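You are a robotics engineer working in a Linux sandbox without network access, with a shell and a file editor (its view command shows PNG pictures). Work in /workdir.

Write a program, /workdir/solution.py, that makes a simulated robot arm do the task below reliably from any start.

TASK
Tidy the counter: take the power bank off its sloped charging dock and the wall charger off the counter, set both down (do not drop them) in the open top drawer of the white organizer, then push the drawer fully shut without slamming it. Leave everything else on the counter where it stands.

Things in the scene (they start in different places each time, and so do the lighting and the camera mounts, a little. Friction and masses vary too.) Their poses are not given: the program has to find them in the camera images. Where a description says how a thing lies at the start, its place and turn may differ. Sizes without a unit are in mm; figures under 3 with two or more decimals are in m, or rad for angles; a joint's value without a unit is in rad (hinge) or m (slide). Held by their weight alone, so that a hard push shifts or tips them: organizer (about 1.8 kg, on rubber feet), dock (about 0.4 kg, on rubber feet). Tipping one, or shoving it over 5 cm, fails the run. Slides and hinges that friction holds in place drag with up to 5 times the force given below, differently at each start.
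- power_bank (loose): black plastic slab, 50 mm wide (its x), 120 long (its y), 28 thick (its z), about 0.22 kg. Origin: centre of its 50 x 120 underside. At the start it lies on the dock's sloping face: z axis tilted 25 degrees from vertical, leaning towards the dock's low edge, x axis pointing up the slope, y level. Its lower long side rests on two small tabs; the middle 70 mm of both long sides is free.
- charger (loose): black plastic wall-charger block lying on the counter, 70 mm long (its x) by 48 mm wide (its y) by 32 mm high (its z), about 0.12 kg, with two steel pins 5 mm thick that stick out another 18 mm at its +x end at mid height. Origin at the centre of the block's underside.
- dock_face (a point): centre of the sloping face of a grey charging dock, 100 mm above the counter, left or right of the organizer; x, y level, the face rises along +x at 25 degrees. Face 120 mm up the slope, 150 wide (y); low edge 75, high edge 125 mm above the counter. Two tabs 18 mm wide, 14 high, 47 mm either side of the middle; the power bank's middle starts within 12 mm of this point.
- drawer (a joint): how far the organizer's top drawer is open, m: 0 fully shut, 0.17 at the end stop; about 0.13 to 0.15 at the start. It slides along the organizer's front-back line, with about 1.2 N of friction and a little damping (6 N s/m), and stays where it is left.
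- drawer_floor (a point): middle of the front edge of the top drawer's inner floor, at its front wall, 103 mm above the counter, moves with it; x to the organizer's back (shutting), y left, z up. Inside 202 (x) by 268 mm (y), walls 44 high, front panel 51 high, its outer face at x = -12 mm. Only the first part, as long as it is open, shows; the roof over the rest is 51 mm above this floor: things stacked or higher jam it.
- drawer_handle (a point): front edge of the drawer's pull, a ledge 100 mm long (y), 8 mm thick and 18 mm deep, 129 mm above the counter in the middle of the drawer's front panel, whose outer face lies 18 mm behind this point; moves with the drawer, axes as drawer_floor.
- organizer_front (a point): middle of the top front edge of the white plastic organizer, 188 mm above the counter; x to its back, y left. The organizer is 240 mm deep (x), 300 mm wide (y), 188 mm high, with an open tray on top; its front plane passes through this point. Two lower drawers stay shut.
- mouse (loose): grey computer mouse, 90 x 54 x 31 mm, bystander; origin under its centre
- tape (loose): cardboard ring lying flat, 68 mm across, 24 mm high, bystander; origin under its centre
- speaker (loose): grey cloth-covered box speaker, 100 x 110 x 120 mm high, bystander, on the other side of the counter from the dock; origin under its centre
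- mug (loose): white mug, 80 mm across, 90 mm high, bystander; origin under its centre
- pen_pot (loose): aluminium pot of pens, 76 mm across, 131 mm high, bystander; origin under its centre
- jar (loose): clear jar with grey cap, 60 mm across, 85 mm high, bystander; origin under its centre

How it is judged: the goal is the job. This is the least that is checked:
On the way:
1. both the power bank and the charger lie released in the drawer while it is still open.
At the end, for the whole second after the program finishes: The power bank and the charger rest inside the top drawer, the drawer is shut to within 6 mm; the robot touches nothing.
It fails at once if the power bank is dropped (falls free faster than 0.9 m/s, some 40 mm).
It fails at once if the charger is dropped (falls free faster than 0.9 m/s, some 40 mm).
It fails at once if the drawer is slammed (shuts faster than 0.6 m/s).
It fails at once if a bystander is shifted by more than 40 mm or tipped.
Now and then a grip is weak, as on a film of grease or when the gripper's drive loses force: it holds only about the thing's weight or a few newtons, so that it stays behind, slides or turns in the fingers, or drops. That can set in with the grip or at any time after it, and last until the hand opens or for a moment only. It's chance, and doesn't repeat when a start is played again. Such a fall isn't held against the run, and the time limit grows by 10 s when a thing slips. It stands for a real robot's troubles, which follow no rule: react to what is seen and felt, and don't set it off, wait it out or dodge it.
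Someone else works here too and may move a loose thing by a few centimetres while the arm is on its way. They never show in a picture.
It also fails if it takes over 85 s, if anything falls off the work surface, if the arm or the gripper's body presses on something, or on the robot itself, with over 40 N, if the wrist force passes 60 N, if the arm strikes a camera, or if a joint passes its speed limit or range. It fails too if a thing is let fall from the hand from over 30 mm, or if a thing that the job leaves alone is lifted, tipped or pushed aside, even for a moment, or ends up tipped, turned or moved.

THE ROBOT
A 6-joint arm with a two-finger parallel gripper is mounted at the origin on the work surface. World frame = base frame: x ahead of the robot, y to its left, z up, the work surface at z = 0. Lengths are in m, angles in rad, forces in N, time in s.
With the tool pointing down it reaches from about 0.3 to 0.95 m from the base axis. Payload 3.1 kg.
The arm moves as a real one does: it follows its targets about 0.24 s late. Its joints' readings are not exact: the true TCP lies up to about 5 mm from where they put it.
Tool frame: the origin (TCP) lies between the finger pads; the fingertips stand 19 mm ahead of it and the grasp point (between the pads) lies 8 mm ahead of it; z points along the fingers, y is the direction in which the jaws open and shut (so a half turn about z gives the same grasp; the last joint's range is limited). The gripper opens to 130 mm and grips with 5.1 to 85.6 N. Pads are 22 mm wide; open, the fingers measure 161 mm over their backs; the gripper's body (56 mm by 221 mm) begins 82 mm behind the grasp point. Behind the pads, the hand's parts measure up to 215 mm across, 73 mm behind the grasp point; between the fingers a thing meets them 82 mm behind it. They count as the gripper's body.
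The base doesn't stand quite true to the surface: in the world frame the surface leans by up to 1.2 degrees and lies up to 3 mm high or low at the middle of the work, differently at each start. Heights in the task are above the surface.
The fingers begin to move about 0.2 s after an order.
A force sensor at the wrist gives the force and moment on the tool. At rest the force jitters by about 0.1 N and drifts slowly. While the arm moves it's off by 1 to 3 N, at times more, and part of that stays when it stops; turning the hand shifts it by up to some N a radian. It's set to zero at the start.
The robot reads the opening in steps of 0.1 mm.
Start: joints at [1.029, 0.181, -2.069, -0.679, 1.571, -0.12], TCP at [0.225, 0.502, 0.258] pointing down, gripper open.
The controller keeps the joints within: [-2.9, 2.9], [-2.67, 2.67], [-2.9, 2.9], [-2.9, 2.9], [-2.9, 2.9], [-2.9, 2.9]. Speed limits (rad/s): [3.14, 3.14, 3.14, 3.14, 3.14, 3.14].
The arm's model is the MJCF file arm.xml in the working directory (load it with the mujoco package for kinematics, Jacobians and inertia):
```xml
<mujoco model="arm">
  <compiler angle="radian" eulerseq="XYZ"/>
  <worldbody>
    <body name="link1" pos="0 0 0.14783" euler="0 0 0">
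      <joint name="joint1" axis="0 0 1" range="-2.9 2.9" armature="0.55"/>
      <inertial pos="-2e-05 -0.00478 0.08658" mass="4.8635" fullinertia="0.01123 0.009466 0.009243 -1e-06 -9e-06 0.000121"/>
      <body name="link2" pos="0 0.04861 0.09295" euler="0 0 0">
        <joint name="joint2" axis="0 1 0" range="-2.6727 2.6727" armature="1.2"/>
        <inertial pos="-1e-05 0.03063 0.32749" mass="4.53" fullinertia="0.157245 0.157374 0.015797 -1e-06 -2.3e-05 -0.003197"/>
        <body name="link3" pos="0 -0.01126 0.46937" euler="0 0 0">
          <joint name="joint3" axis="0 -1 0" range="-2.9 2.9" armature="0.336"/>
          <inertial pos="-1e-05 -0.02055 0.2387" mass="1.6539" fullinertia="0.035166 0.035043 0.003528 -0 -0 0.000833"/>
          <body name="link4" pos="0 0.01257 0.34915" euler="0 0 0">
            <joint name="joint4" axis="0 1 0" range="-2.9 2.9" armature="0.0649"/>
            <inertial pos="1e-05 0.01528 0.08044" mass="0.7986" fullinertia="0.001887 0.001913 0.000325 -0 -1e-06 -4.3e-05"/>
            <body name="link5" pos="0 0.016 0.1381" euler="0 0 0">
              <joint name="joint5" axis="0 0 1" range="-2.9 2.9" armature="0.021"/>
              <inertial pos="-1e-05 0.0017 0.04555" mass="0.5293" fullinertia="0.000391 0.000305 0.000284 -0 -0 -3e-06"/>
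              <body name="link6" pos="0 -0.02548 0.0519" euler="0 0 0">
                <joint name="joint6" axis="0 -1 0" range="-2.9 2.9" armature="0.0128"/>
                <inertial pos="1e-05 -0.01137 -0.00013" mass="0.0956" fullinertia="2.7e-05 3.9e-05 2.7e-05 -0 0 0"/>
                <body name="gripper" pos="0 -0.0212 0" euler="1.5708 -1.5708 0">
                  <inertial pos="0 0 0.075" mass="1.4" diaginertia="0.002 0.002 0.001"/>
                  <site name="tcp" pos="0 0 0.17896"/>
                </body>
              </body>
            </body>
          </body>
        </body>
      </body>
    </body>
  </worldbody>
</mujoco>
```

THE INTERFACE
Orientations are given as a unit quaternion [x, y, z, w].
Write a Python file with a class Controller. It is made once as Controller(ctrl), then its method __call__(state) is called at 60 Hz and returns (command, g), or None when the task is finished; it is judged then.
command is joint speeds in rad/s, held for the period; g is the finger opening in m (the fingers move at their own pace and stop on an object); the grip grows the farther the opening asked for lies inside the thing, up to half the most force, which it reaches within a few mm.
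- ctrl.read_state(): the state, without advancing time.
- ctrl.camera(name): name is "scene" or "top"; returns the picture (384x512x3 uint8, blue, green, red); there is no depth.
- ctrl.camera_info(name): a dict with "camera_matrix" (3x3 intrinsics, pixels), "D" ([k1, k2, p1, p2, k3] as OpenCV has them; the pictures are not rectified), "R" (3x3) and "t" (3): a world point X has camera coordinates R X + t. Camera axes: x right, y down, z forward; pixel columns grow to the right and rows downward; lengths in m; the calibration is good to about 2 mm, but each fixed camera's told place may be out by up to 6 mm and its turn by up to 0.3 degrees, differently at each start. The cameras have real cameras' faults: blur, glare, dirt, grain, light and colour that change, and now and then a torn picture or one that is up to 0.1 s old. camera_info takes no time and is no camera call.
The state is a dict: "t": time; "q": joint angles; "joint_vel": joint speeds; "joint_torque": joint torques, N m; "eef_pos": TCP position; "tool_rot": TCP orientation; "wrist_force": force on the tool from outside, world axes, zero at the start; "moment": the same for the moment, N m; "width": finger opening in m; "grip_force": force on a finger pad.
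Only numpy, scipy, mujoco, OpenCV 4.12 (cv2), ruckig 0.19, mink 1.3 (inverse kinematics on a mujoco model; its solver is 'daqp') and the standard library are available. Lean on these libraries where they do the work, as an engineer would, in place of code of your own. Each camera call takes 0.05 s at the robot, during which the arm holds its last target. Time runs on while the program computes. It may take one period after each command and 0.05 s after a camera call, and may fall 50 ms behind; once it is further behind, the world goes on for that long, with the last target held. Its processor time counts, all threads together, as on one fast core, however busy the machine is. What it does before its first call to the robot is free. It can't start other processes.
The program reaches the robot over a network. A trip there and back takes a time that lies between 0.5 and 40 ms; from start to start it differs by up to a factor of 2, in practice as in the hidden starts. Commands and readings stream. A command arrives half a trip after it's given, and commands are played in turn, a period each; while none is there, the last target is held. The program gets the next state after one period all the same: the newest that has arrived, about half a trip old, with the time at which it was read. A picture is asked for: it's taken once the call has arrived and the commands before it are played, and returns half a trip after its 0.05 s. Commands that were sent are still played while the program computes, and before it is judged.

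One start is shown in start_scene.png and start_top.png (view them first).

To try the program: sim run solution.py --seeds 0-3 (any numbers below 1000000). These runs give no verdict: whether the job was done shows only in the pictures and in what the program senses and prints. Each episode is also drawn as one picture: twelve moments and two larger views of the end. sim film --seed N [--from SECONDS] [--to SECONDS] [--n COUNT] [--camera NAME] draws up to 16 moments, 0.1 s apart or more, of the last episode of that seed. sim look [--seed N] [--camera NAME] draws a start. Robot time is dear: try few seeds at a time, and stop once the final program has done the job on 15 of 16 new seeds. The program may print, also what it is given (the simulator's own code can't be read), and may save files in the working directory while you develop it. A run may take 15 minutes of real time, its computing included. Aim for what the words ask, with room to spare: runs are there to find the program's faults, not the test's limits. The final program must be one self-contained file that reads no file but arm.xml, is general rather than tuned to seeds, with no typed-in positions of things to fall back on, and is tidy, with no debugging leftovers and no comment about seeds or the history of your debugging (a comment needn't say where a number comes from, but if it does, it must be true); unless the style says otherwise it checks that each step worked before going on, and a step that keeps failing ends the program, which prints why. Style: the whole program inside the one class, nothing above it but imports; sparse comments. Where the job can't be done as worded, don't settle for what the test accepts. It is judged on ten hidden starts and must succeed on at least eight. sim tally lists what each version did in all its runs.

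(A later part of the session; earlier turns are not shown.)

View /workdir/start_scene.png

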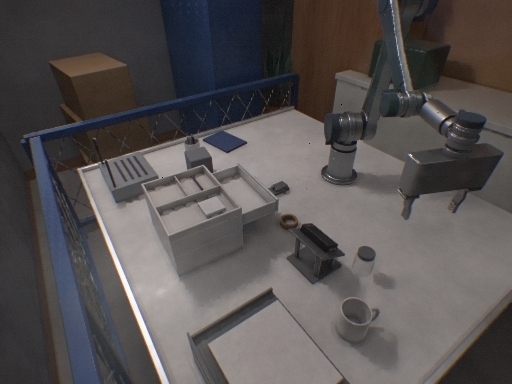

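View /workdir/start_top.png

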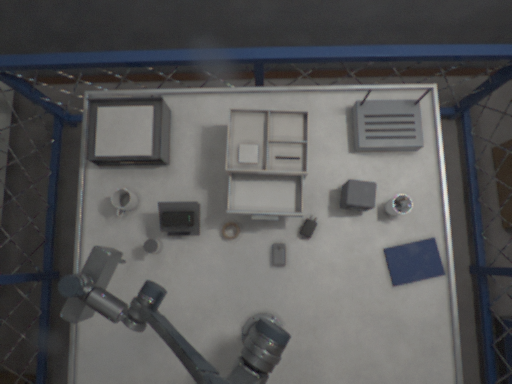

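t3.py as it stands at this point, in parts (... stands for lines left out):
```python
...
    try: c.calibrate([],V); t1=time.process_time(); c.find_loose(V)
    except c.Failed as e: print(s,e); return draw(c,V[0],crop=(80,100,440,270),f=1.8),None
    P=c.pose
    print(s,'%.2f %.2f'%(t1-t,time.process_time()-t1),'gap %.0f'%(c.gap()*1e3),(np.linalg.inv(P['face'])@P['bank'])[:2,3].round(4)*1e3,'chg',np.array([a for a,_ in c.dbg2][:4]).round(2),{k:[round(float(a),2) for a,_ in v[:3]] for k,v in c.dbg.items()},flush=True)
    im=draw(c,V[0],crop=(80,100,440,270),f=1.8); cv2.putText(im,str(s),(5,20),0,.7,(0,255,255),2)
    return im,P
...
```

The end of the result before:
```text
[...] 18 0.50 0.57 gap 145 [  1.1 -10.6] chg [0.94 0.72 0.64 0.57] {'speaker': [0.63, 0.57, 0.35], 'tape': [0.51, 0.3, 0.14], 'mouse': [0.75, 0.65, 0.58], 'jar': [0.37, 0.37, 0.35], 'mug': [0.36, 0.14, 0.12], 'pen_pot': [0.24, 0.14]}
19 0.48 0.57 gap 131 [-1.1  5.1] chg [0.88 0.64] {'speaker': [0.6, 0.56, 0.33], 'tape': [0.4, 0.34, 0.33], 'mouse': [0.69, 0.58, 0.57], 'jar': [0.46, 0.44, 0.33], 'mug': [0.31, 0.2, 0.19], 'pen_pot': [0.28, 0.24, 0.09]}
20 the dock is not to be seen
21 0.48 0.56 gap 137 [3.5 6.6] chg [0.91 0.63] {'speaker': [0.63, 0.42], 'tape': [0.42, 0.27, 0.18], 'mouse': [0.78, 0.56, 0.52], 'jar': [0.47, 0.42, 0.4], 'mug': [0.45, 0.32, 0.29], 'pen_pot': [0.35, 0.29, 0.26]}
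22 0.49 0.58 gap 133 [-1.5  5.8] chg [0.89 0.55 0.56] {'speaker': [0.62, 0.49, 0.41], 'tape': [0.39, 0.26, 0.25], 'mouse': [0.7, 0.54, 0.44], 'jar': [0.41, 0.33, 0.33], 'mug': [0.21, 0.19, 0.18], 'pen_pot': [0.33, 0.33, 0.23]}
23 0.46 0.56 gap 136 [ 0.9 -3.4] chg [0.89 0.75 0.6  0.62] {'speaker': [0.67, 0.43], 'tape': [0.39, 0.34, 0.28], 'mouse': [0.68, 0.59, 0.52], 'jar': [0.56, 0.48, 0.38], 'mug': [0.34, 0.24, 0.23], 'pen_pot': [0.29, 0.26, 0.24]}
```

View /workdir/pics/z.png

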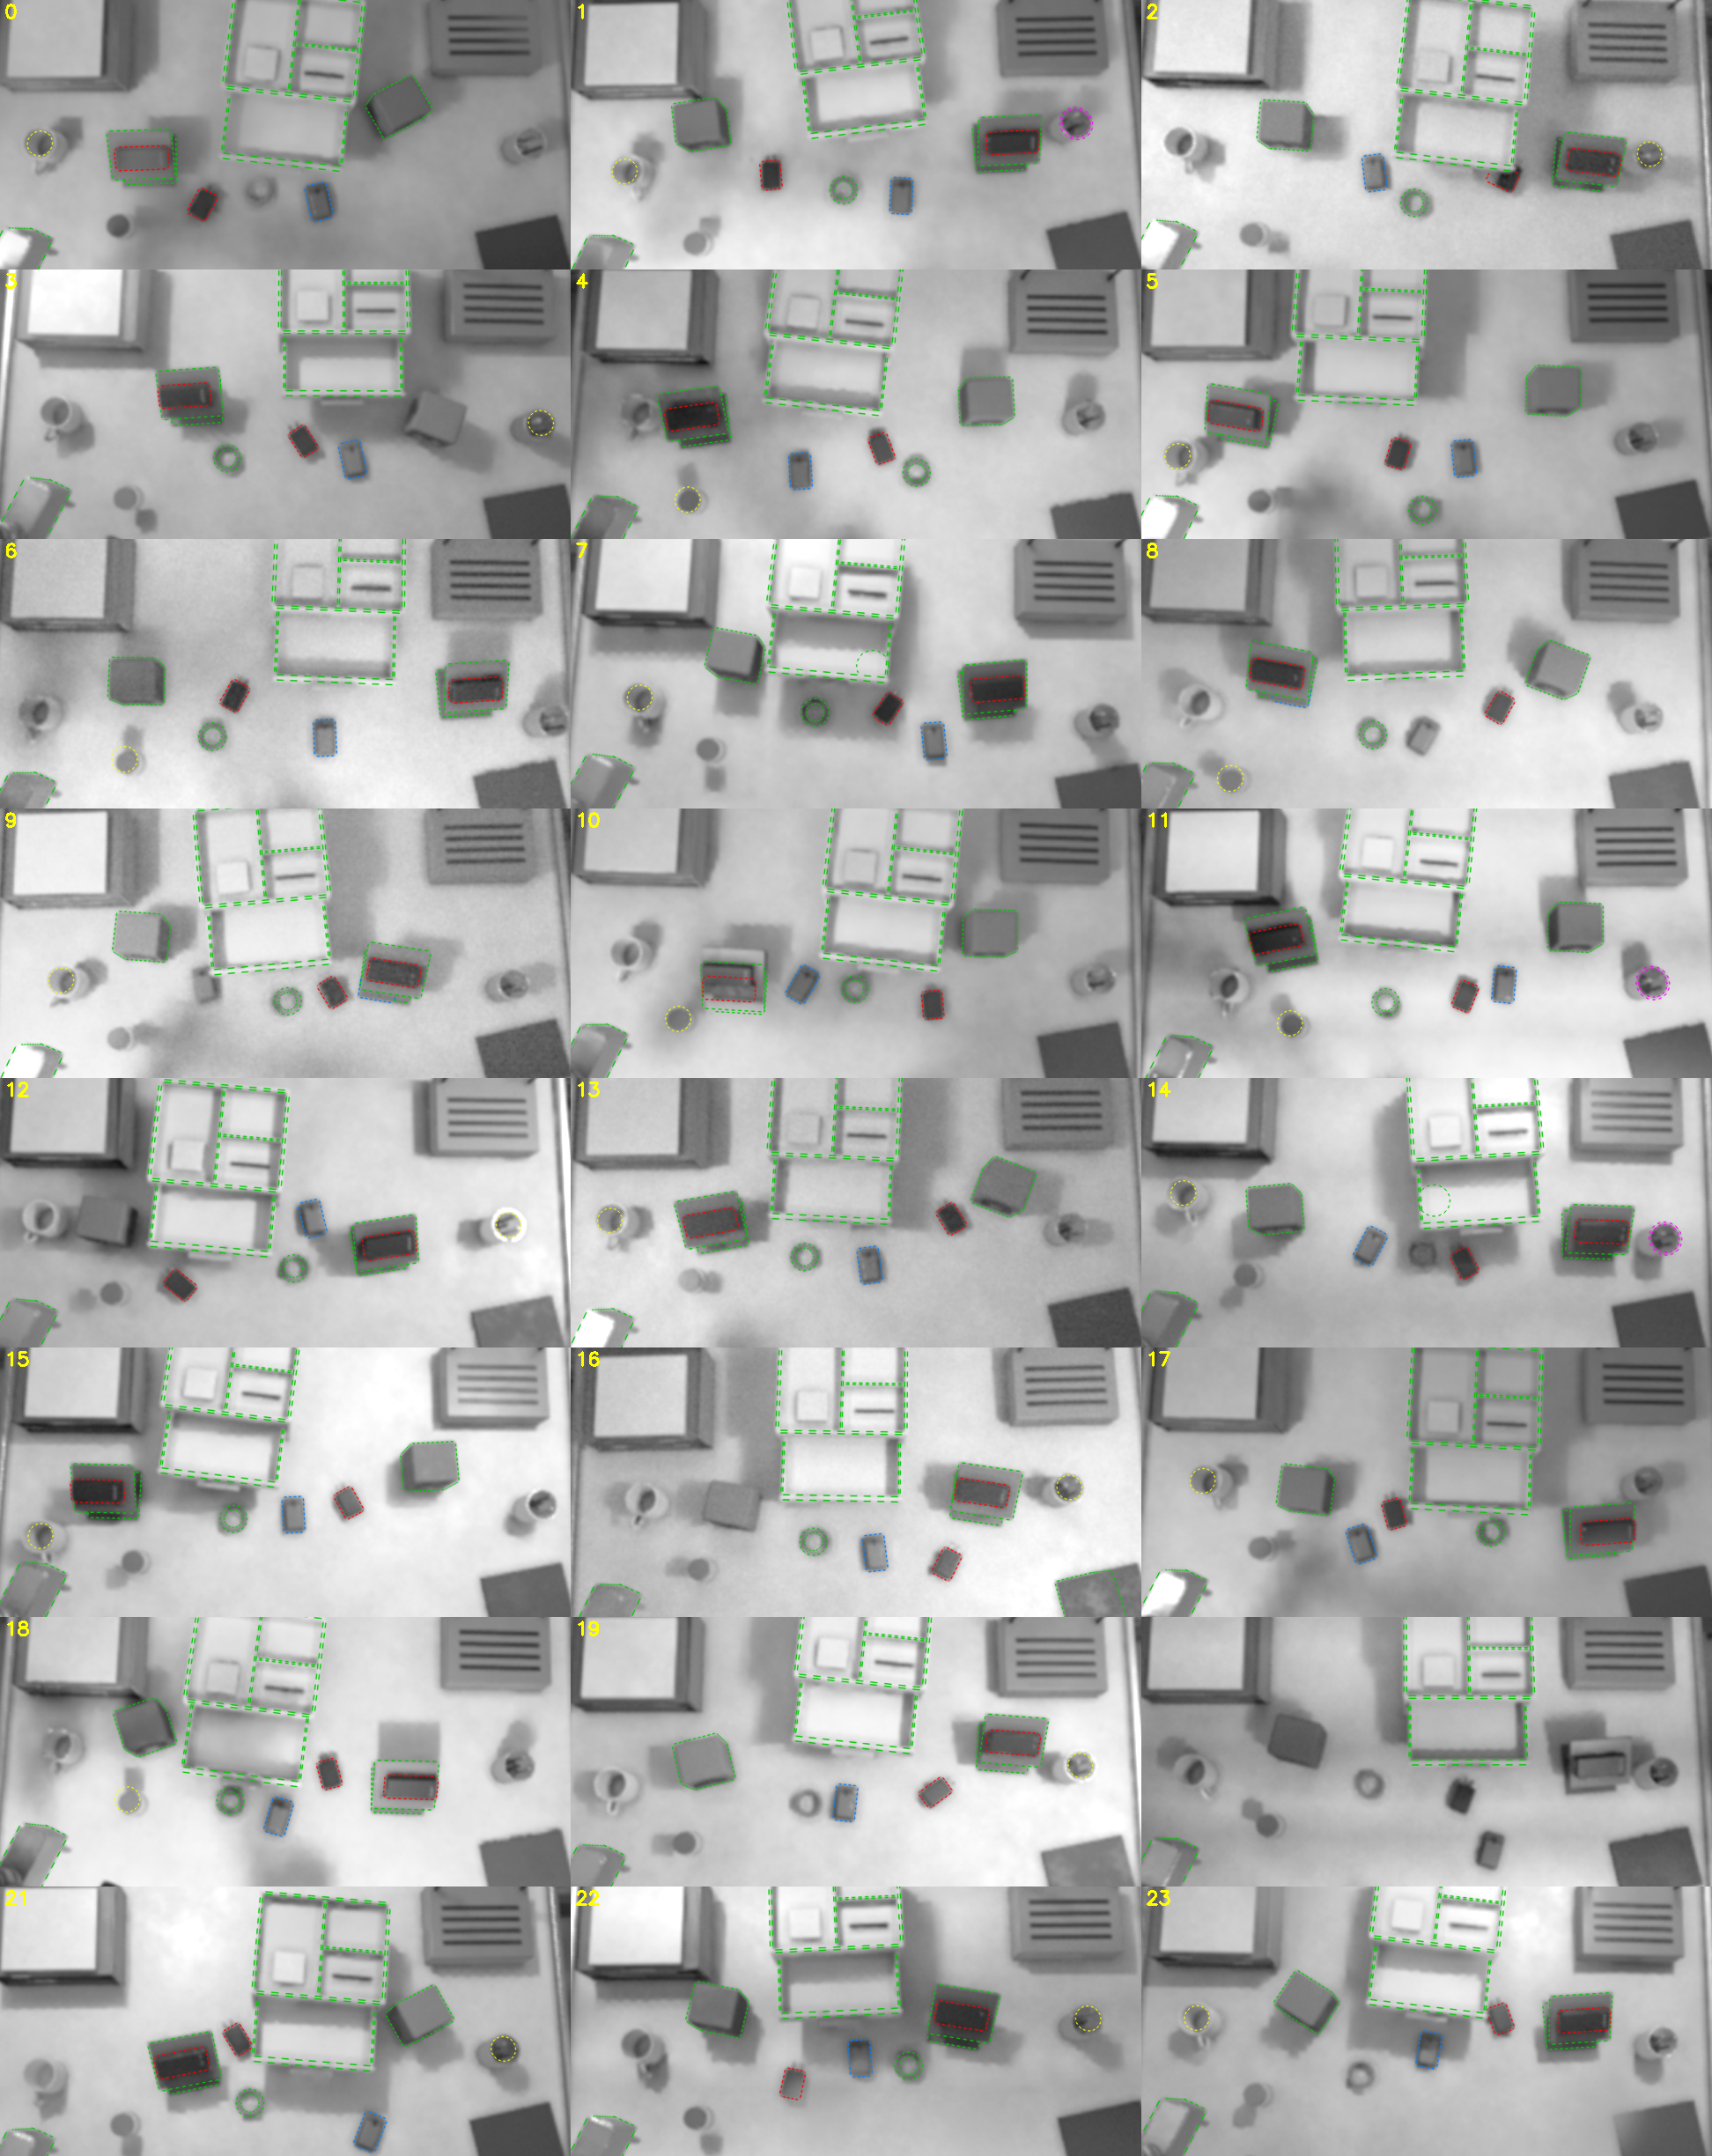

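```bash
cd /workdir; sed -i 's/range(6)/range(3)/' grab.py; sim run grab.py --seeds 24-47 > grab.log; python ren.py grab.log s; python - <<'E'
s=open('part1.py').read()
def rep(a,b):
    global s
    assert a in s,a
    s=s.replace(a,b)
rep("(60, 75, 2), 'dark')","(60, 75, 2), 'shiny')")
rep("(28, 110.5, 50), 'metal')","(28, 110.5, 50), 'shiny')")
rep("(looks == 'dark') | (looks == 'metal')","(looks == 'dark') | (looks == 'shiny')")
rep("np.where(looks == 'metal', 0.04, -0.006)","np.full(len(use), 0.04 if name == 'hand' else -0.006)")
rep("[('round', (0, 0, 42), (30, 30, 43), 'dark')]","[('round', (0, 0, 42), (27, 27, 43), 'dark'), ('round', (0, 0, 35), (30, 30, 35), None)]")
rep("[('round', (0, 0, 45), (40, 40, 45), 'any'), ('round', (0, 0, 45), (34, 34, 45), 'dark')]","[('round', (0, 0, 45), (41, 41, 45), 'rim'), ('round', (0, 0, 45), (33, 33, 45), 'dark')]")
rep("[('round', (0, 0, 50), (38, 38, 50), 'any'), ('round', (0, 0, 115), (20, 20, 16), None)]","[('round', (0, 0, 50), (39, 39, 50), 'rim'), ('round', (0, 0, 50), (32, 32, 50), 'dark'),\n                    ('round', (0, 0, 115), (22, 22, 16), None)]")
rep("half[0] * 0.15, axes[2], out - axes[2]","half[0] * 0.15, axes[2], out")
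rep("use = np.where((looks == 'dark') | (looks == 'shiny'), front1 != front2, front1 | front2)","use = np.where((looks == 'rim') | (self.PARTS[name][0][0] == 'round'), front1, front1 != front2)")
rep("(28, 28, 35), 'any')","(28, 28, 35), 'shiny')")
rep("""            grey = np.median([self.ctrl.camera(name) @ np.float32([0.25, 0.5, 0.25]) for _ in range(count)], axis=0)
            image = np.log(cv2.GaussianBlur(grey, (0, 0), 0.6) + np.float32(0.3) * grey.mean())
            views.append({'name': name, 'image': image, 'arm': arm})
""","""            a, b, c = (self.ctrl.camera(name) for _ in range(3))
            median = np.clip(c, np.minimum(a, b), np.maximum(a, b)).astype(np.float32)
            colour = np.log(cv2.GaussianBlur(median, (0, 0), 0.6) + np.float32(0.3) * median.mean() + 1)
            views.append({'name': name, 'arm': arm, 'image': colour @ np.float32([0.25, 0.5, 0.25]),
                          'blueness': colour @ np.float32([2.3, 0, -2])})
""")
rep("def look(self, count=3)","def look(self)")
rep("hidden areas count 35","hidden areas count 25"); rep("np.uint8(35)","np.uint8(25)")
rep("view['maps'][k] = clear * match * match * match","match = clear * match * match * match\n                view['maps'][k] = 0.4 * match + 0.6 * cv2.dilate(match, np.ones((3, 3)))")
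rep("score * min(1, 0.4 + share)","score - 0.35 * (1 - share)")
rep("((edges['uv'] + middle) / 2,","(0.65 * edges['uv'] + 0.35 * middle,"); rep("np.median(inner) -","np.percentile(inner, 85) -")
rep("        place = self.resting(name, support, lift, turn)\n","        place = self.resting(name, support, lift, turn)\n        if name == 'tape':\n            views = [{'name': v['name'], 'arm': v['arm'], 'image': v['blueness']} for v in views]\n")
rep("self.detect(top, lambda *p","self.detect(views, lambda *p")
rep("""        self.pose.update(found)

    def find_drawer""","""        self.pose.update(found); self.dbg3 = score

    def find_drawer""")
rep("""if score < 0.35:
            raise self.Failed('the dock""","""if score < 0.25:
            raise self.Failed('the dock""")
open('part1.py','w').write(s)
E
sed -i "s/'gap %.0f'%(c.gap()\*1e3)/'gap %.0f dock %.2f'%(c.gap()*1e3,c.dbg3)/" t3.py
export OMP_NUM_THREADS=1; python t3.py 0 24 | sort -n; cp pics/z.png pics/z2.png;  python t3.py 24 48 | sort -n
```

View /workdir/pics/z2.png

View /workdir/pics/z.png

```text
0 0.51 0.63 gap 141 dock 0.48 [-0. -0.] chg [0.61] {'speaker': [0.49, 0.38, 0.33], 'tape': [0.58, 0.21, 0.12], 'mouse': [0.71, 0.67, 0.44], 'jar': [0.49, 0.46, 0.29], 'mug': [0.34, 0.27, 0.25], 'pen_pot': [0.24, 0.2, 0.19]}
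1 0.53 0.63 gap 133 dock 0.46 [-0.2 -3. ] chg [0.94 0.91 0.47] {'speaker': [0.64, 0.54, 0.4], 'tape': [0.6, 0.25, 0.18], 'mouse': [0.77, 0.58, 0.58], 'jar': [0.52, 0.35, 0.31], 'mug': [0.44, 0.27, 0.25], 'pen_pot': [0.31, 0.26, 0.24]}
2 0.52 0.64 gap 137 dock 0.44 [-1.4 -3.3] chg [0.76 0.65 0.58 0.61] {'speaker': [0.73, 0.53, 0.41], 'tape': [0.56, 0.29, 0.26], 'mouse': [0.69, 0.6, 0.48], 'jar': [0.52, 0.49, 0.39], 'mug': [0.44, 0.27, 0.24], 'pen_pot': [0.28, 0.26, 0.26]}
3 0.53 0.65 gap 126 dock 0.48 [-0. -0.] chg [0.87 0.47] {'speaker': [0.52, 0.45, 0.38], 'tape': [0.53, 0.19, 0.18], 'mouse': [0.67, 0.53, 0.42], 'jar': [0.5, 0.39, 0.38], 'mug': [0.47, 0.37, 0.2], 'pen_pot': [0.26, 0.25, 0.24]}
4 0.51 0.63 gap 140 dock 0.39 [-2.2 -1.5] chg [0.89 0.8  0.7  0.72] {'speaker': [0.69, 0.52, 0.42], 'tape': [0.53, 0.26, 0.19], 'mouse': [0.63, 0.58, 0.57], 'jar': [0.54, 0.45, 0.42], 'mug': [0.32, 0.28, 0.22], 'pen_pot': [0.27, 0.25, 0.18]}
5 0.54 0.66 gap 128 dock 0.40 [ 0.5 -2.9] chg [1.02 0.65 0.61] {'speaker': [0.72, 0.72, 0.49], 'tape': [0.54, 0.2, 0.12], 'mouse': [0.82, 0.56, 0.54], 'jar': [0.56, 0.42, 0.4], 'mug': [0.47, 0.37, 0.25], 'pen_pot': [0.29, 0.22, 0.21]}
6 0.52 0.63 gap 147 dock 0.35 [-2.   6.6] chg [0.91 0.88 0.65 0.53] {'speaker': [0.67, 0.51, 0.48], 'tape': [0.61, 0.32, 0.29], 'mouse': [0.74, 0.69, 0.62], 'jar': [0.51, 0.41, 0.32], 'mug': [0.23, 0.22, 0.19], 'pen_pot': [0.26, 0.2, 0.17]}
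7 0.52 0.63 gap 130 dock 0.49 [0. 0.] chg [0.89 0.68 0.57] {'speaker': [0.58, 0.39, 0.38], 'tape': [0.66, 0.19, 0.17], 'mouse': [0.79, 0.59, 0.5], 'jar': [0.53, 0.4, 0.39], 'mug': [0.46, 0.27, 0.26], 'pen_pot': [0.32, 0.28, 0.23]}
8 0.48 0.61 gap 143 dock 0.37 [-1.9 -0.2] chg [0.92 0.7  0.62 0.55] {'speaker': [0.7, 0.58, 0.4], 'tape': [0.59, 0.3, 0.26], 'mouse': [0.67, 0.57, 0.57], 'jar': [0.55, 0.45, 0.29], 'mug': [0.44, 0.25, 0.2], 'pen_pot': [0.33, 0.25, 0.2]}
9 0.51 0.63 gap 138 dock 0.40 [-1.6  4.6] chg [0.9  0.87 0.55 0.48] {'speaker': [0.49, 0.31, 0.29], 'tape': [0.85, 0.3, 0.29], 'mouse': [0.61, 0.51, 0.5], 'jar': [0.46, 0.44, 0.37], 'mug': [0.37, 0.32, 0.25], 'pen_pot': [0.24, 0.23, 0.21]}
10 0.50 0.65 gap 137 dock 0.47 [0. 0.] chg [0.89 0.82 0.76 0.7 ] {'speaker': [0.64, 0.63, 0.51], 'tape': [0.64, 0.22, 0.19], 'mouse': [0.7, 0.63, 0.58], 'jar': [0.51, 0.36, 0.31], 'mug': [0.53, 0.28, 0.26], 'pen_pot': [0.32, 0.26, 0.23]}
11 0.51 0.62 gap 131 dock 0.36 [3.  8.2] chg [1.02 0.93 0.57] {'speaker': [0.67, 0.53, 0.45], 'tape': [0.53, 0.21, 0.12], 'mouse': [0.74, 0.62, 0.55], 'jar': [0.47, 0.42, 0.4], 'mug': [0.29, 0.28, 0.19], 'pen_pot': [0.31, 0.18, 0.17]}
12 0.50 0.61 gap 131 dock 0.63 [-0.7 -3.8] chg [0.88 0.67 0.62 0.61] {'speaker': [0.59, 0.41, 0.32], 'tape': [0.89, 0.2, 0.16], 'mouse': [0.73, 0.68, 0.55], 'jar': [0.48, 0.48, 0.43], 'mug': [0.49, 0.45, 0.27], 'pen_pot': [0.48, 0.28, 0.26]}
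13 0.49 0.63 gap 129 dock 0.47 [0. 0.] chg [0.78 0.7  0.56 0.56] {'speaker': [0.65, 0.51, 0.36], 'tape': [0.59, 0.21, 0.2], 'mouse': [0.8, 0.51, 0.42], 'jar': [0.42, 0.42, 0.41], 'mug': [0.45, 0.33, 0.21], 'pen_pot': [0.25, 0.25, 0.23]}
14 0.53 0.63 gap 137 dock 0.44 [1.  0.2] chg [0.84 0.65 0.69 0.63] {'speaker': [0.61, 0.49, 0.49], 'tape': [0.53, 0.2, 0.17], 'mouse': [0.77, 0.73, 0.52], 'jar': [0.48, 0.46, 0.41], 'mug': [0.44, 0.3, 0.24], 'pen_pot': [0.31, 0.28, 0.21]}
15 0.52 0.65 gap 135 dock 0.49 [-1.9  9.4] chg [0.95 0.85 0.52 0.55] {'speaker': [0.6, 0.52, 0.43], 'tape': [0.73, 0.31, 0.3], 'mouse': [0.82, 0.54, 0.4], 'jar': [0.62, 0.52, 0.41], 'mug': [0.41, 0.4, 0.24], 'pen_pot': [0.39, 0.21, 0.21]}
16 0.53 0.64 gap 137 dock 0.36 [-1.1 12.4] chg [0.87 0.62 0.59 0.56] {'speaker': [0.62, 0.41, 0.4], 'tape': [0.66, 0.18, 0.18], 'mouse': [0.68, 0.62, 0.56], 'jar': [0.48, 0.4, 0.39], 'mug': [0.43, 0.35, 0.22], 'pen_pot': [0.43, 0.26, 0.23]}
17 0.51 0.60 gap 130 dock 0.38 [-0.7 -9.1] chg [0.9  0.59 0.62 0.58] {'speaker': [0.67, 0.49, 0.32], 'tape': [0.83, 0.26, 0.2], 'mouse': [0.6, 0.55, 0.55], 'jar': [0.5, 0.42, 0.38], 'mug': [0.41, 0.24, 0.22], 'pen_pot': [0.29, 0.23, 0.2]}
18 0.51 0.62 gap 145 dock 0.49 [ 1.9 -9.7] chg [0.94 0.88 0.59 0.55] {'speaker': [0.61, 0.56, 0.38], 'tape': [0.87, 0.19, 0.15], 'mouse': [0.75, 0.68, 0.65], 'jar': [0.47, 0.44, 0.41], 'mug': [0.27, 0.25, 0.22], 'pen_pot': [0.32, 0.23, 0.21]}
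19 0.50 0.60 gap 131 dock 0.36 [-1.   4.8] chg [0.87 0.75 0.65 0.6 ] {'speaker': [0.6, 0.56, 0.37], 'tape': [0.58, 0.26, 0.12], 'mouse': [0.68, 0.59, 0.52], 'jar': [0.47, 0.4, 0.35], 'mug': [0.39, 0.38, 0.19], 'pen_pot': [0.45, 0.24, 0.21]}
20 0.50 0.62 gap 136 dock 0.50 [-0.8  7. ] chg [0.92 0.69 0.62 0.57] {'speaker': [0.73, 0.53, 0.36], 'tape': [0.55, 0.23, 0.19], 'mouse': [0.76, 0.68, 0.58], 'jar': [0.44, 0.42, 0.38], 'mug': [0.31, 0.29, 0.26], 'pen_pot': [0.34, 0.26, 0.23]}
21 0.50 0.61 gap 137 dock 0.48 [-0. -0.] chg [0.87] {'speaker': [0.62, 0.42, 0.37], 'tape': [0.58, 0.18, 0.17], 'mouse': [0.8, 0.51, 0.51], 'jar': [0.52, 0.41, 0.34], 'mug': [0.39, 0.32, 0.25], 'pen_pot': [0.29, 0.2, 0.19]}
22 0.50 0.62 gap 133 dock 0.49 [0. 0.] chg [0.87 0.83 0.57] {'speaker': [0.63, 0.62, 0.5], 'tape': [0.58, 0.24, 0.18], 'mouse': [0.68, 0.57, 0.48], 'jar': [0.52, 0.38, 0.37], 'mug': [0.41, 0.29, 0.26], 'pen_pot': [0.26, 0.2, 0.19]}
23 0.50 0.61 gap 137 dock 0.51 [ 0.3 -3. ] chg [0.85 0.61 0.65 0.55] {'speaker': [0.66, 0.37, 0.36], 'tape': [0.58, 0.32, 0.28], 'mouse': [0.68, 0.64, 0.54], 'jar': [0.55, 0.47, 0.45], 'mug': [0.48, 0.3, 0.25], 'pen_pot': [0.4, 0.25, 0.22]}
24 0.53 0.62 gap 136 dock 0.59 [-1.1  3. ] chg [0.87 0.65 0.53] {'speaker': [0.62, 0.46, 0.35], 'tape': [0.6, 0.18, 0.18], 'mouse': [0.75, 0.73, 0.56], 'jar': [0.56, 0.38, 0.33], 'mug': [0.43, 0.33, 0.24], 'pen_pot': [0.31, 0.28, 0.24]}
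25 0.50 0.61 gap 124 dock 0.50 [-0.7  2.6] chg [0.9  0.62] {'speaker': [0.6, 0.42, 0.38], 'tape': [0.55, 0.21, 0.2], 'mouse': [0.58, 0.54, 0.49], 'jar': [0.44, 0.38, 0.37], 'mug': [0.55, 0.32, 0.18], 'pen_pot': [0.33, 0.27, 0.17]}
26 0.51 0.59 gap 142 dock 0.39 [ 0.5 -6.8] chg [0.84 0.68 0.7  0.68] {'speaker': [0.68, 0.57, 0.4], 'tape': [0.52, 0.2, 0.18], 'mouse': [0.81, 0.6, 0.57], 'jar': [0.48, 0.44, 0.43], 'mug': [0.3, 0.22, 0.2], 'pen_pot': [0.36, 0.26, 0.2]}
27 0.48 0.58 gap 142 dock 0.49 [ 0.6 -4.4] chg [0.88 0.63 0.65 0.59] {'speaker': [0.53, 0.47, 0.4], 'tape': [0.69, 0.32, 0.19], 'mouse': [0.71, 0.59, 0.5], 'jar': [0.53, 0.45, 0.34], 'mug': [0.52, 0.27, 0.26], 'pen_pot': [0.31, 0.28, 0.26]}
28 0.53 0.64 gap 126 dock 0.47 [-1.4 -2. ] chg [0.88 0.47] {'speaker': [0.66, 0.45, 0.36], 'tape': [0.6, 0.22, 0.17], 'mouse': [0.58, 0.55, 0.51], 'jar': [0.5, 0.45, 0.4], 'mug': [0.49, 0.32, 0.18], 'pen_pot': [0.4, 0.31, 0.21]}
29 0.50 0.61 gap 128 dock 0.48 [-0. -0.] chg [0.75 0.56] {'speaker': [0.57, 0.4, 0.37], 'tape': [0.54, 0.19, 0.18], 'mouse': [0.78, 0.74, 0.51], 'jar': [0.48, 0.39, 0.32], 'mug': [0.32, 0.27, 0.25], 'pen_pot': [0.3, 0.22, 0.21]}
30 0.52 0.59 gap 139 dock 0.49 [-0.1  7.2] chg [0.87 0.7  0.67 0.59] {'speaker': [0.61, 0.45, 0.35], 'tape': [0.69, 0.24, 0.23], 'mouse': [0.65, 0.6, 0.57], 'jar': [0.54, 0.43, 0.39], 'mug': [0.45, 0.42, 0.25], 'pen_pot': [0.44, 0.26, 0.23]}
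31 0.48 0.59 gap 140 dock 0.45 [ 1.5 -8.1] chg [0.78 0.72 0.7  0.58] {'speaker': [0.52, 0.45, 0.39], 'tape': [0.55, 0.27, 0.26], 'mouse': [0.66, 0.59, 0.48], 'jar': [0.44, 0.39, 0.34], 'mug': [0.32, 0.27, 0.2], 'pen_pot': [0.33, 0.26, 0.2]}
32 0.50 0.62 gap 139 dock 0.46 [-0. -0.] chg [0.86 0.72 0.54] {'speaker': [0.63, 0.39, 0.38], 'tape': [0.56, 0.33, 0.26], 'mouse': [0.81, 0.65, 0.38], 'jar': [0.41, 0.38, 0.36], 'mug': [0.43, 0.21, 0.21], 'pen_pot': [0.25, 0.21, 0.2]}
33 0.50 0.58 gap 137 dock 0.36 [1.1 7.3] chg [0.67] {'speaker': [0.6, 0.5, 0.29], 'tape': [0.66, 0.18, 0.18], 'mouse': [0.7, 0.64, 0.56], 'jar': [0.53, 0.45, 0.37], 'mug': [0.35, 0.3, 0.19], 'pen_pot': [0.26, 0.19, 0.19]}
34 0.49 0.59 gap 134 dock 0.33 [ 2.3 -6.6] chg [0.86 0.67] {'speaker': [0.51, 0.46, 0.41], 'tape': [0.6], 'mouse': [0.75, 0.53, 0.52], 'jar': [0.52, 0.48, 0.46], 'mug': [0.49, 0.39, 0.21], 'pen_pot': [0.36, 0.27, 0.22]}
35 0.49 0.60 gap 130 dock 0.41 [1.5 5.3] chg [0.79 0.74 0.64 0.58] {'speaker': [0.77, 0.55, 0.38], 'tape': [0.64, 0.19, 0.17], 'mouse': [0.83, 0.49, 0.45], 'jar': [0.45, 0.45, 0.38], 'mug': [0.31, 0.24, 0.21], 'pen_pot': [0.32, 0.22, 0.17]}
36 0.50 0.60 gap 137 dock 0.51 [-0.6 -5.9] chg [0.86] {'speaker': [0.69, 0.53, 0.4], 'tape': [0.6, 0.27, 0.19], 'mouse': [0.66, 0.59, 0.58], 'jar': [0.53, 0.47, 0.42], 'mug': [0.46, 0.29, 0.2], 'pen_pot': [0.34, 0.23, 0.19]}
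37 0.48 0.60 gap 132 dock 0.47 [-0. -0.] chg [0.95 0.62] {'speaker': [0.71, 0.48, 0.42], 'tape': [0.64, 0.22, 0.19], 'mouse': [0.6, 0.47, 0.46], 'jar': [0.49, 0.42, 0.38], 'mug': [0.41, 0.27, 0.23], 'pen_pot': [0.31, 0.21, 0.2]}
38 0.51 0.63 gap 143 dock 0.42 [-0.6 -0.8] chg [0.85 0.83 0.62 0.54] {'speaker': [0.56, 0.46, 0.41], 'tape': [0.81, 0.2, 0.14], 'mouse': [0.61, 0.6, 0.59], 'jar': [0.47, 0.47, 0.42], 'mug': [0.3, 0.29, 0.25], 'pen_pot': [0.36, 0.28, 0.26]}
39 0.50 0.60 gap 136 dock 0.42 [ 0.3 -5.4] chg [0.96 0.94 0.47] {'speaker': [0.57, 0.44, 0.41], 'tape': [0.68, 0.27, 0.18], 'mouse': [0.58, 0.55, 0.48], 'jar': [0.49, 0.46, 0.41], 'mug': [0.45, 0.44, 0.21], 'pen_pot': [0.47, 0.22, 0.19]}
40 0.51 0.62 gap 139 dock 0.46 [-0. -0.] chg [0.93 0.88] {'speaker': [0.66, 0.54, 0.54], 'tape': [0.69, 0.29, 0.24], 'mouse': [0.75, 0.72, 0.59], 'jar': [0.5, 0.39, 0.38], 'mug': [0.46, 0.26, 0.24], 'pen_pot': [0.28, 0.25, 0.24]}
41 0.51 0.61 gap 141 dock 0.40 [-2.6 -6.3] chg [0.75 0.74 0.53] {'speaker': [0.73, 0.45, 0.44], 'tape': [0.81, 0.22, 0.16], 'mouse': [0.73, 0.57, 0.54], 'jar': [0.46, 0.43, 0.35], 'mug': [0.47, 0.28, 0.22], 'pen_pot': [0.32, 0.22, 0.15]}
42 0.50 0.60 gap 126 dock 0.33 [-2.7 -5.5] chg [0.84 0.75 0.58] {'speaker': [0.65, 0.47, 0.36], 'tape': [0.57, 0.16, 0.08], 'mouse': [0.72, 0.66, 0.52], 'jar': [0.48, 0.48, 0.34], 'mug': [0.49, 0.24, 0.21], 'pen_pot': [0.3, 0.25, 0.21]}
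43 0.49 0.61 gap 138 dock 0.44 [-0. -0.] chg [0.95 0.92 0.57] {'speaker': [0.69, 0.51, 0.36], 'tape': [0.56, 0.26, 0.24], 'mouse': [0.77, 0.73, 0.66], 'jar': [0.48, 0.46, 0.42], 'mug': [0.46, 0.35, 0.23], 'pen_pot': [0.24, 0.24, 0.19]}
44 0.50 0.60 gap 127 dock 0.48 [-0. -0.] chg [0.82 0.77 0.55] {'speaker': [0.46, 0.38, 0.35], 'tape': [0.71, 0.18, 0.17], 'mouse': [0.73, 0.68, 0.52], 'jar': [0.45, 0.34, 0.34], 'mug': [0.4, 0.28, 0.26], 'pen_pot': [0.27, 0.24, 0.14]}
45 0.49 0.60 gap 138 dock 0.47 [-0. -0.] chg [0.89 0.84] {'speaker': [0.66, 0.55, 0.4], 'tape': [0.59, 0.18, 0.18], 'mouse': [0.73, 0.66, 0.57], 'jar': [0.51, 0.47, 0.41], 'mug': [0.41, 0.35, 0.27], 'pen_pot': [0.26, 0.26, 0.24]}
46 0.49 0.61 gap 146 dock 0.43 [-0. -0.] chg [0.85 0.81 0.69 0.64] {'speaker': [0.69, 0.5, 0.34], 'tape': [0.59, 0.22, 0.18], 'mouse': [0.81, 0.54, 0.48], 'jar': [0.48, 0.44, 0.38], 'mug': [0.35, 0.31, 0.25], 'pen_pot': [0.33, 0.24, 0.21]}
47 0.51 0.61 gap 142 dock 0.48 [-0. -0.] chg [0.69] {'speaker': [0.7, 0.52, 0.37], 'tape': [0.57, 0.24, 0.18], 'mouse': [0.6, 0.44, 0.43], 'jar': [0.5, 0.42, 0.33], 'mug': [0.49, 0.27, 0.26], 'pen_pot': [0.25, 0.23, 0.22]}
```

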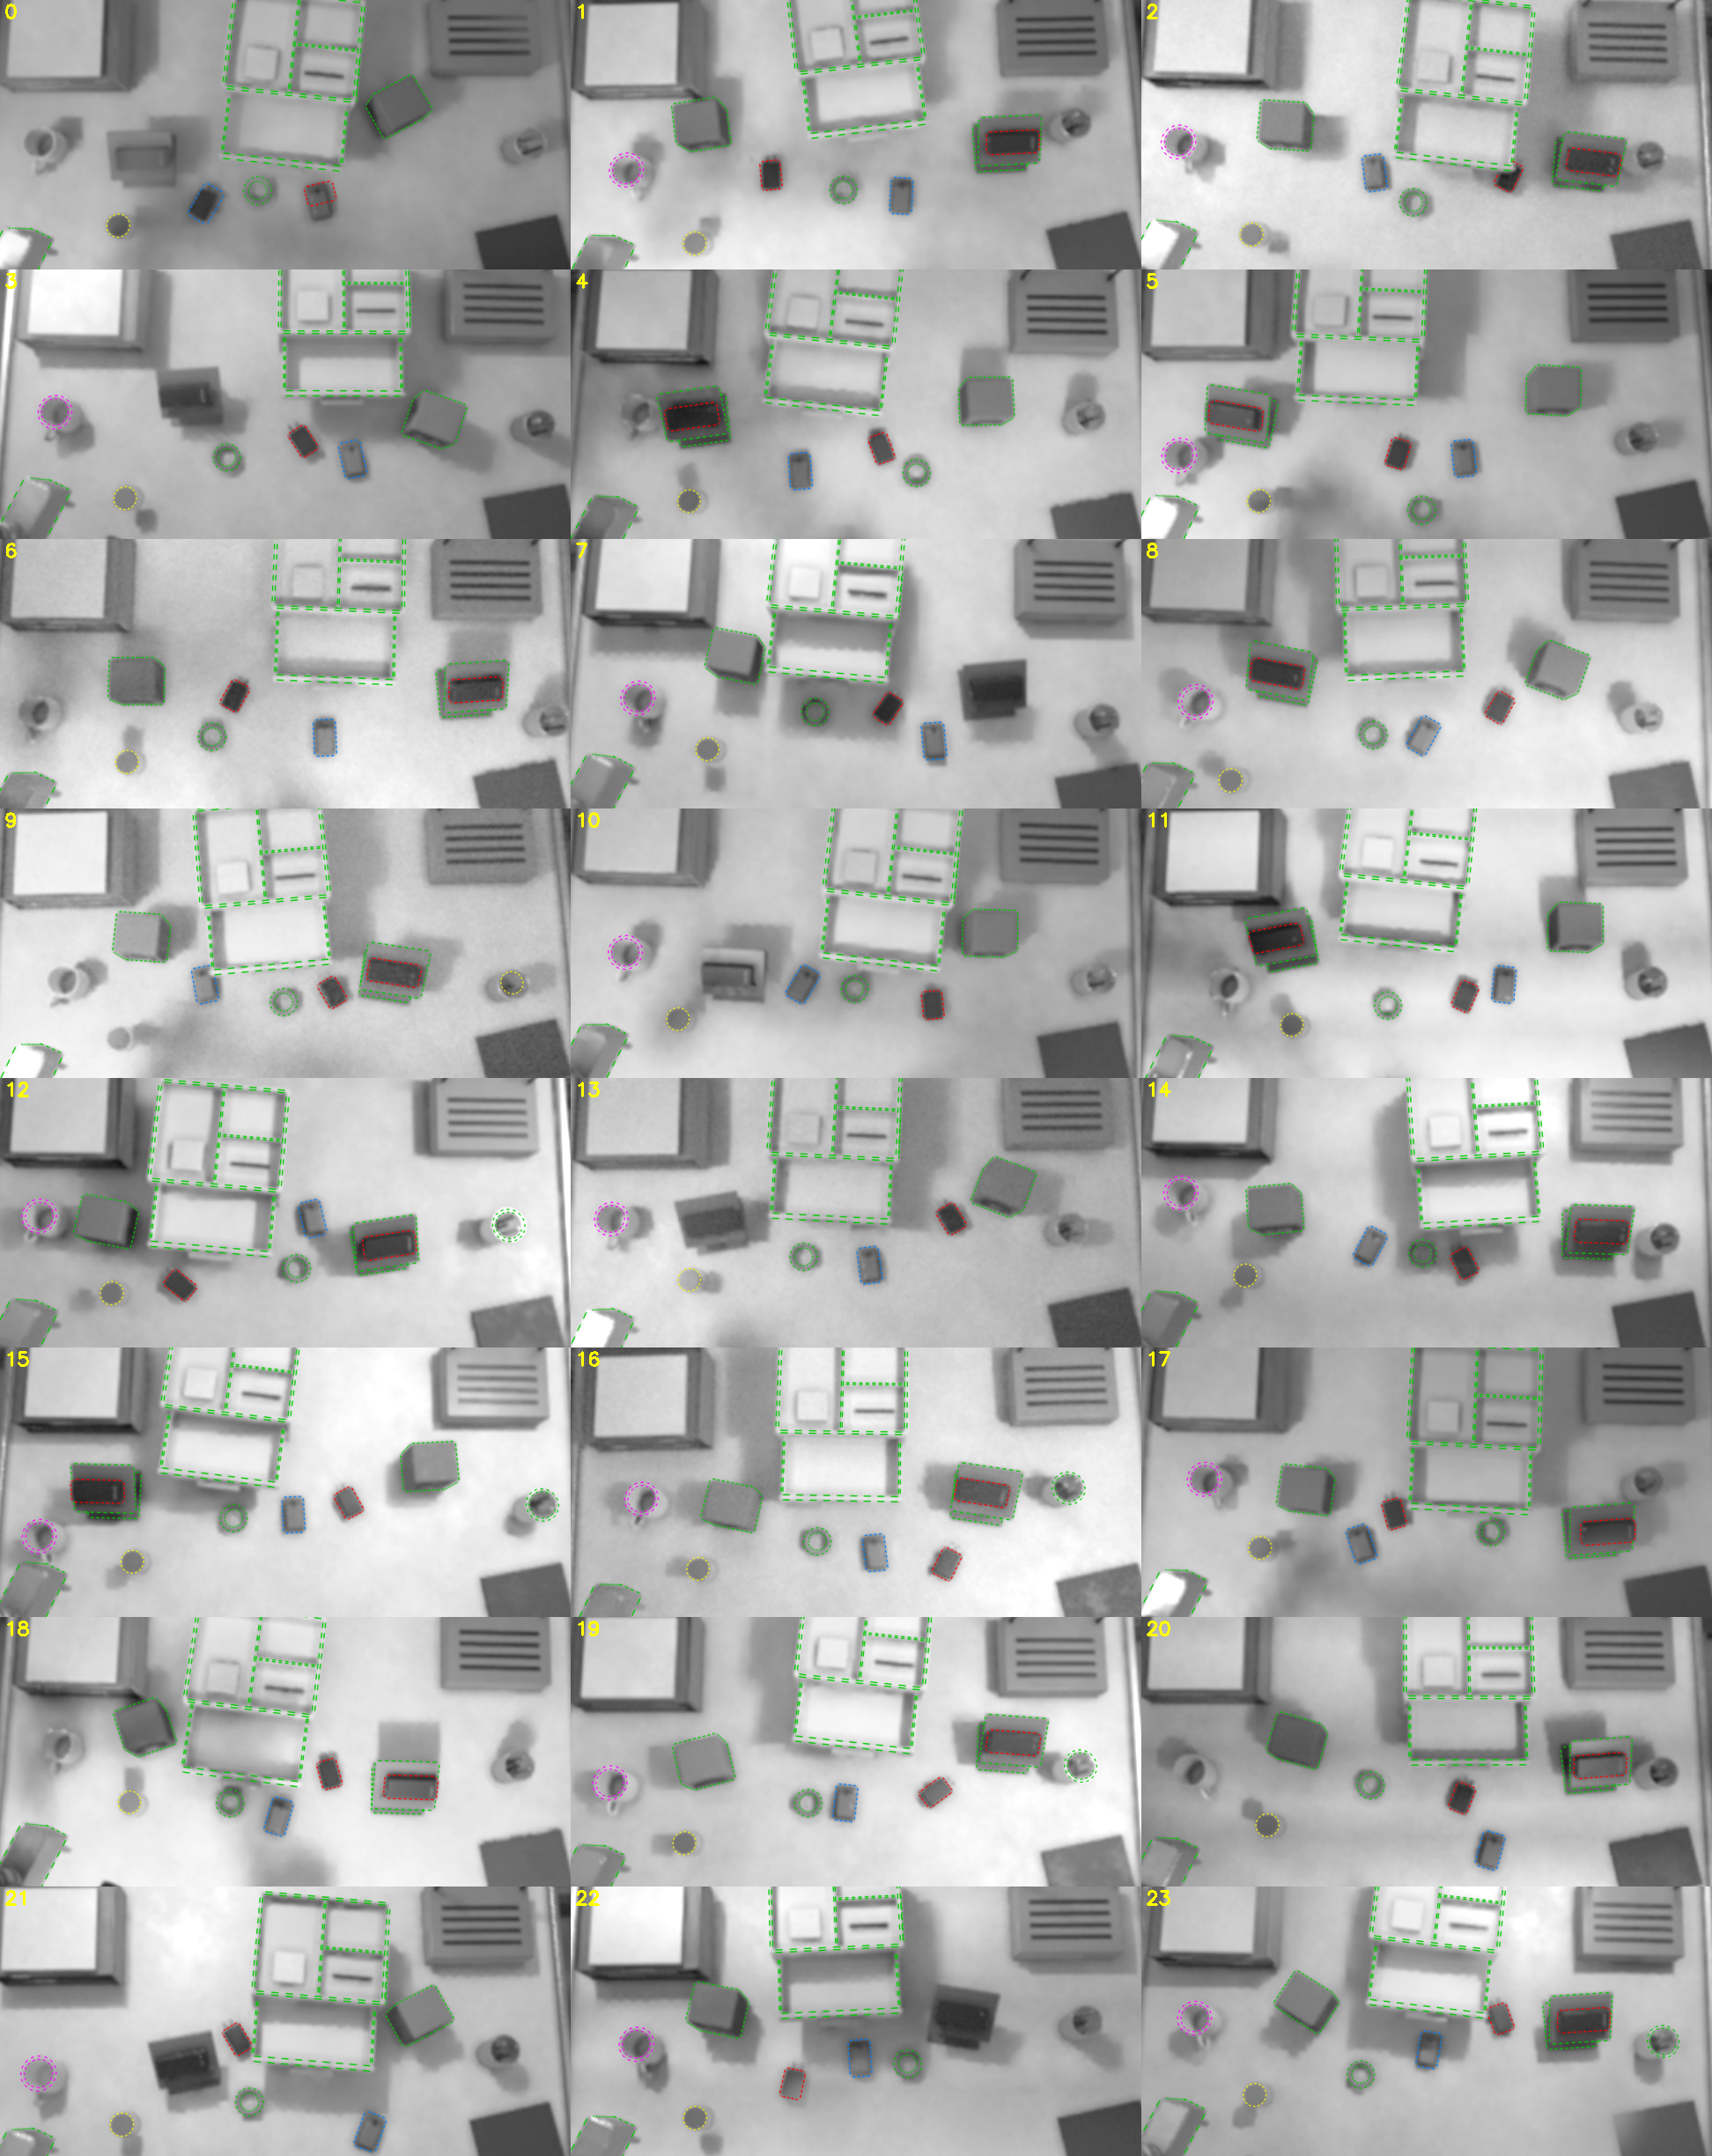

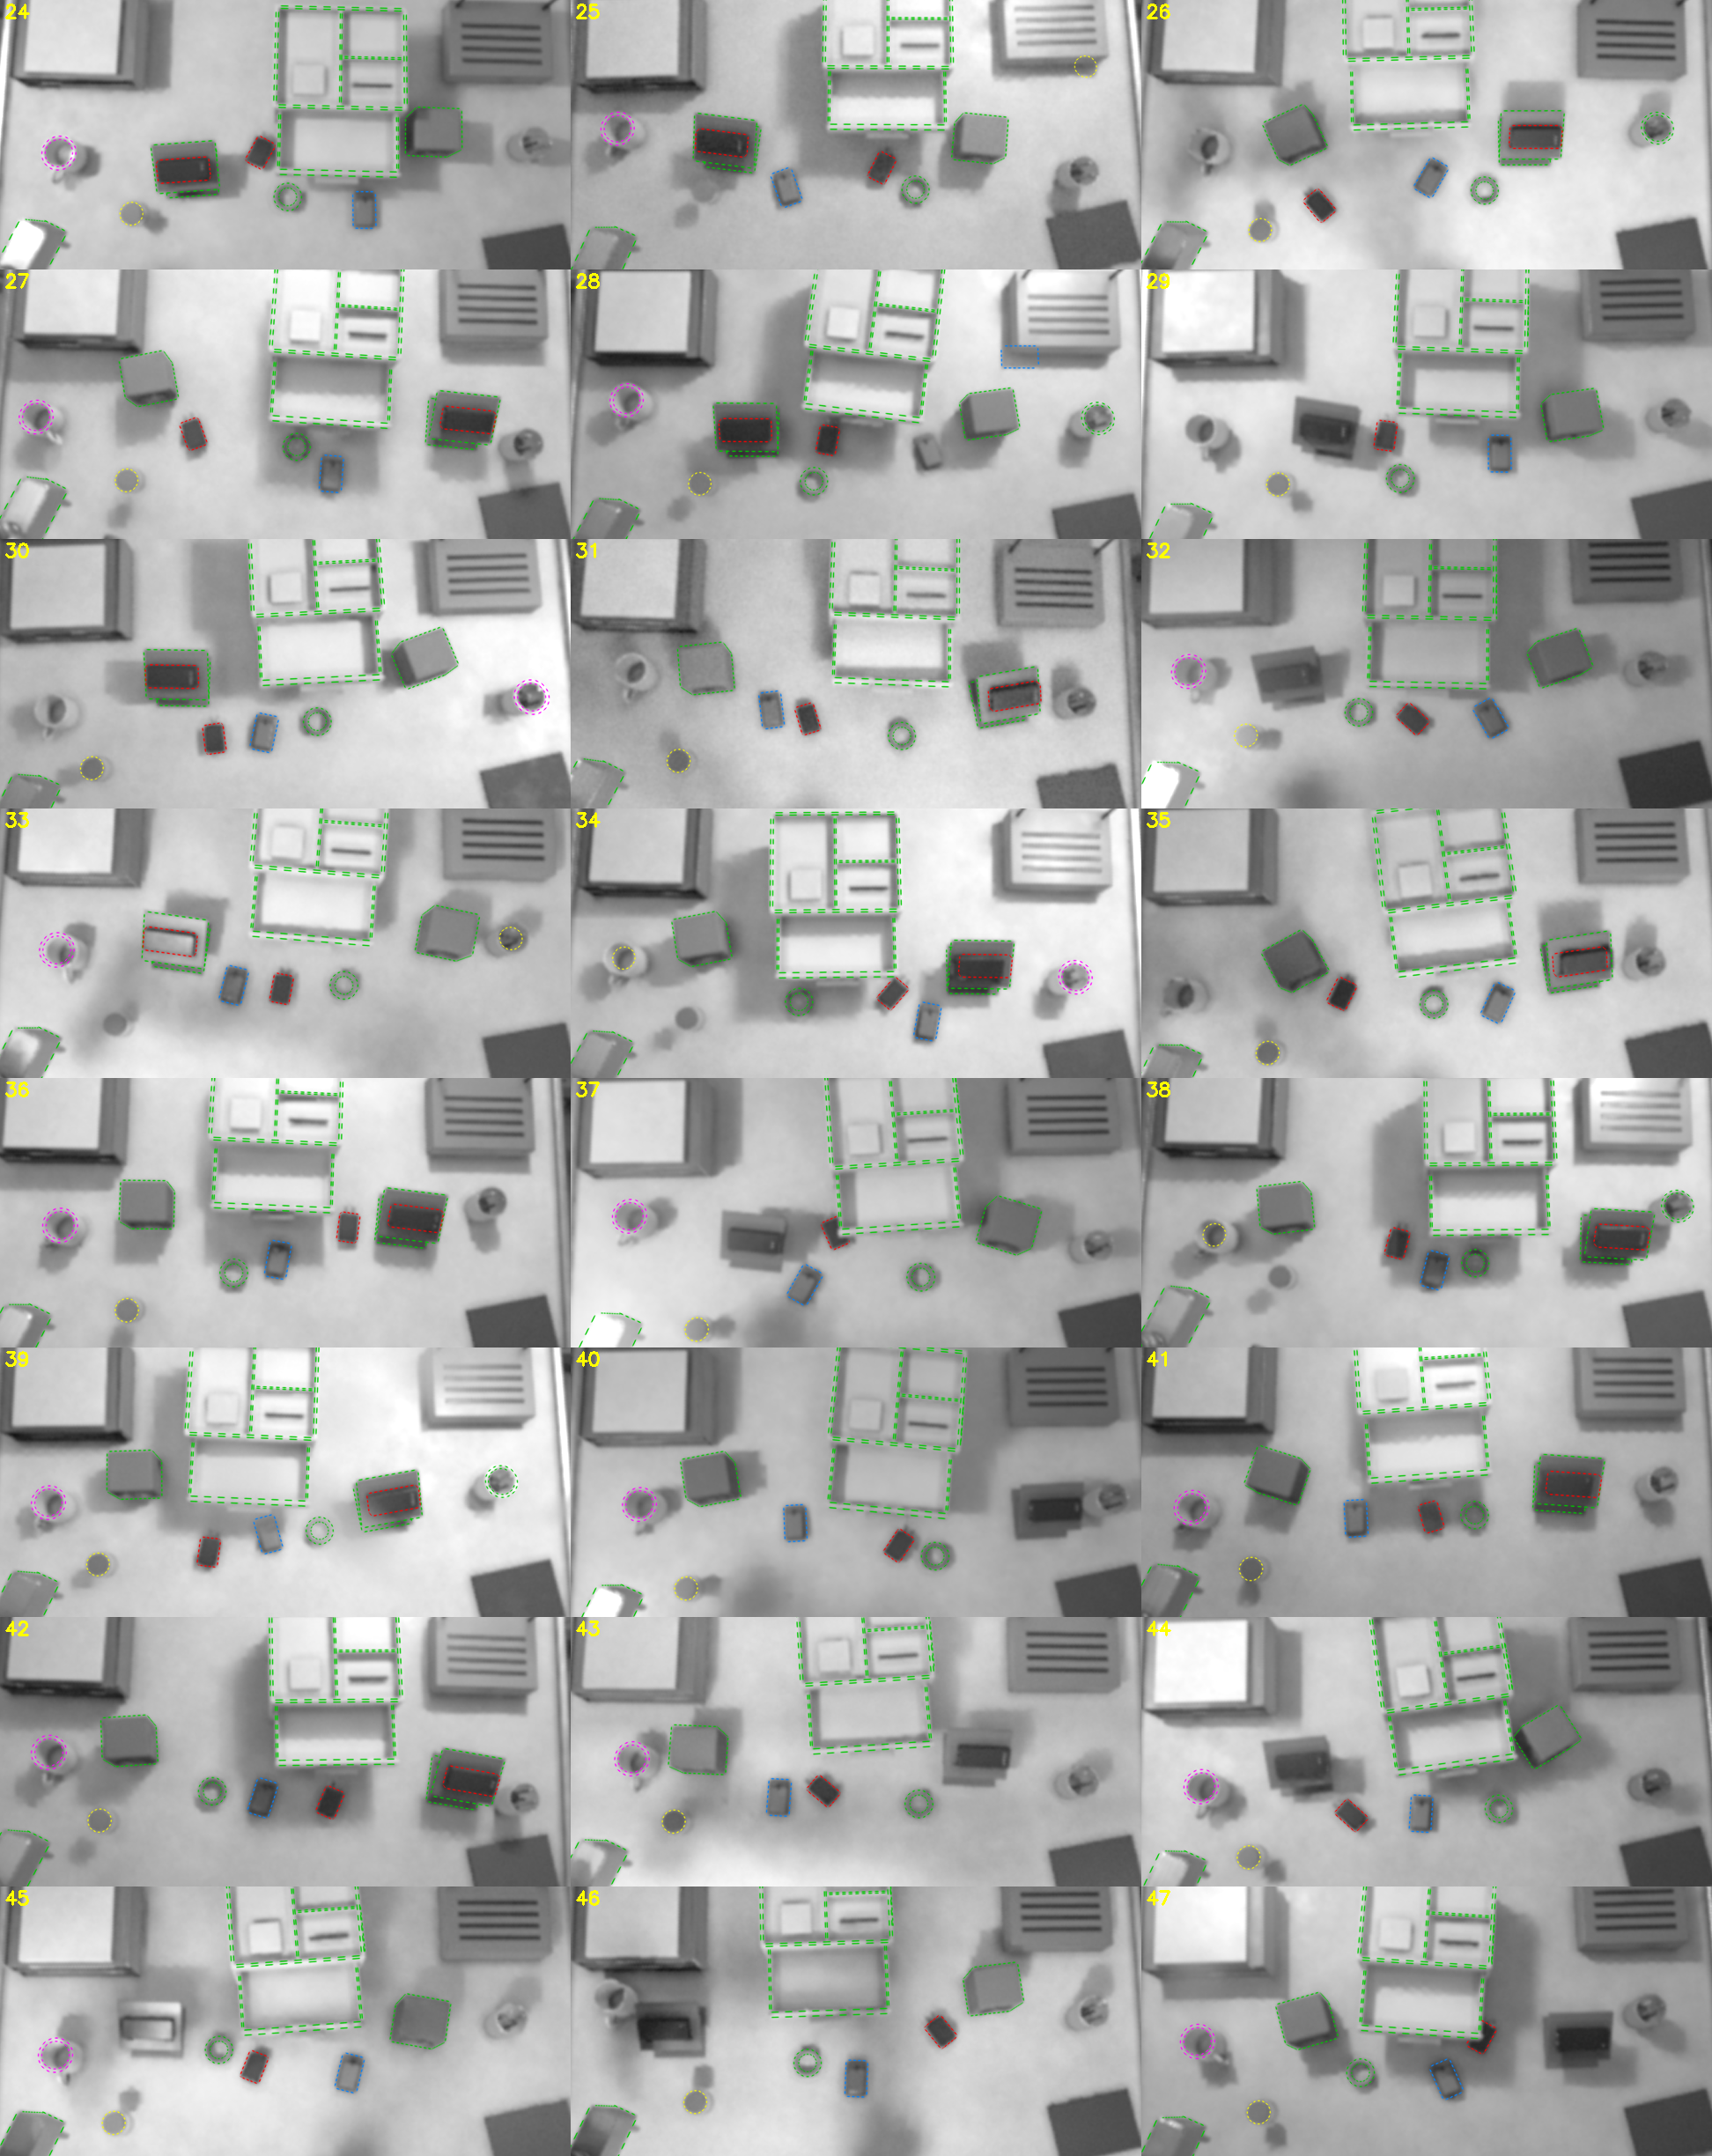

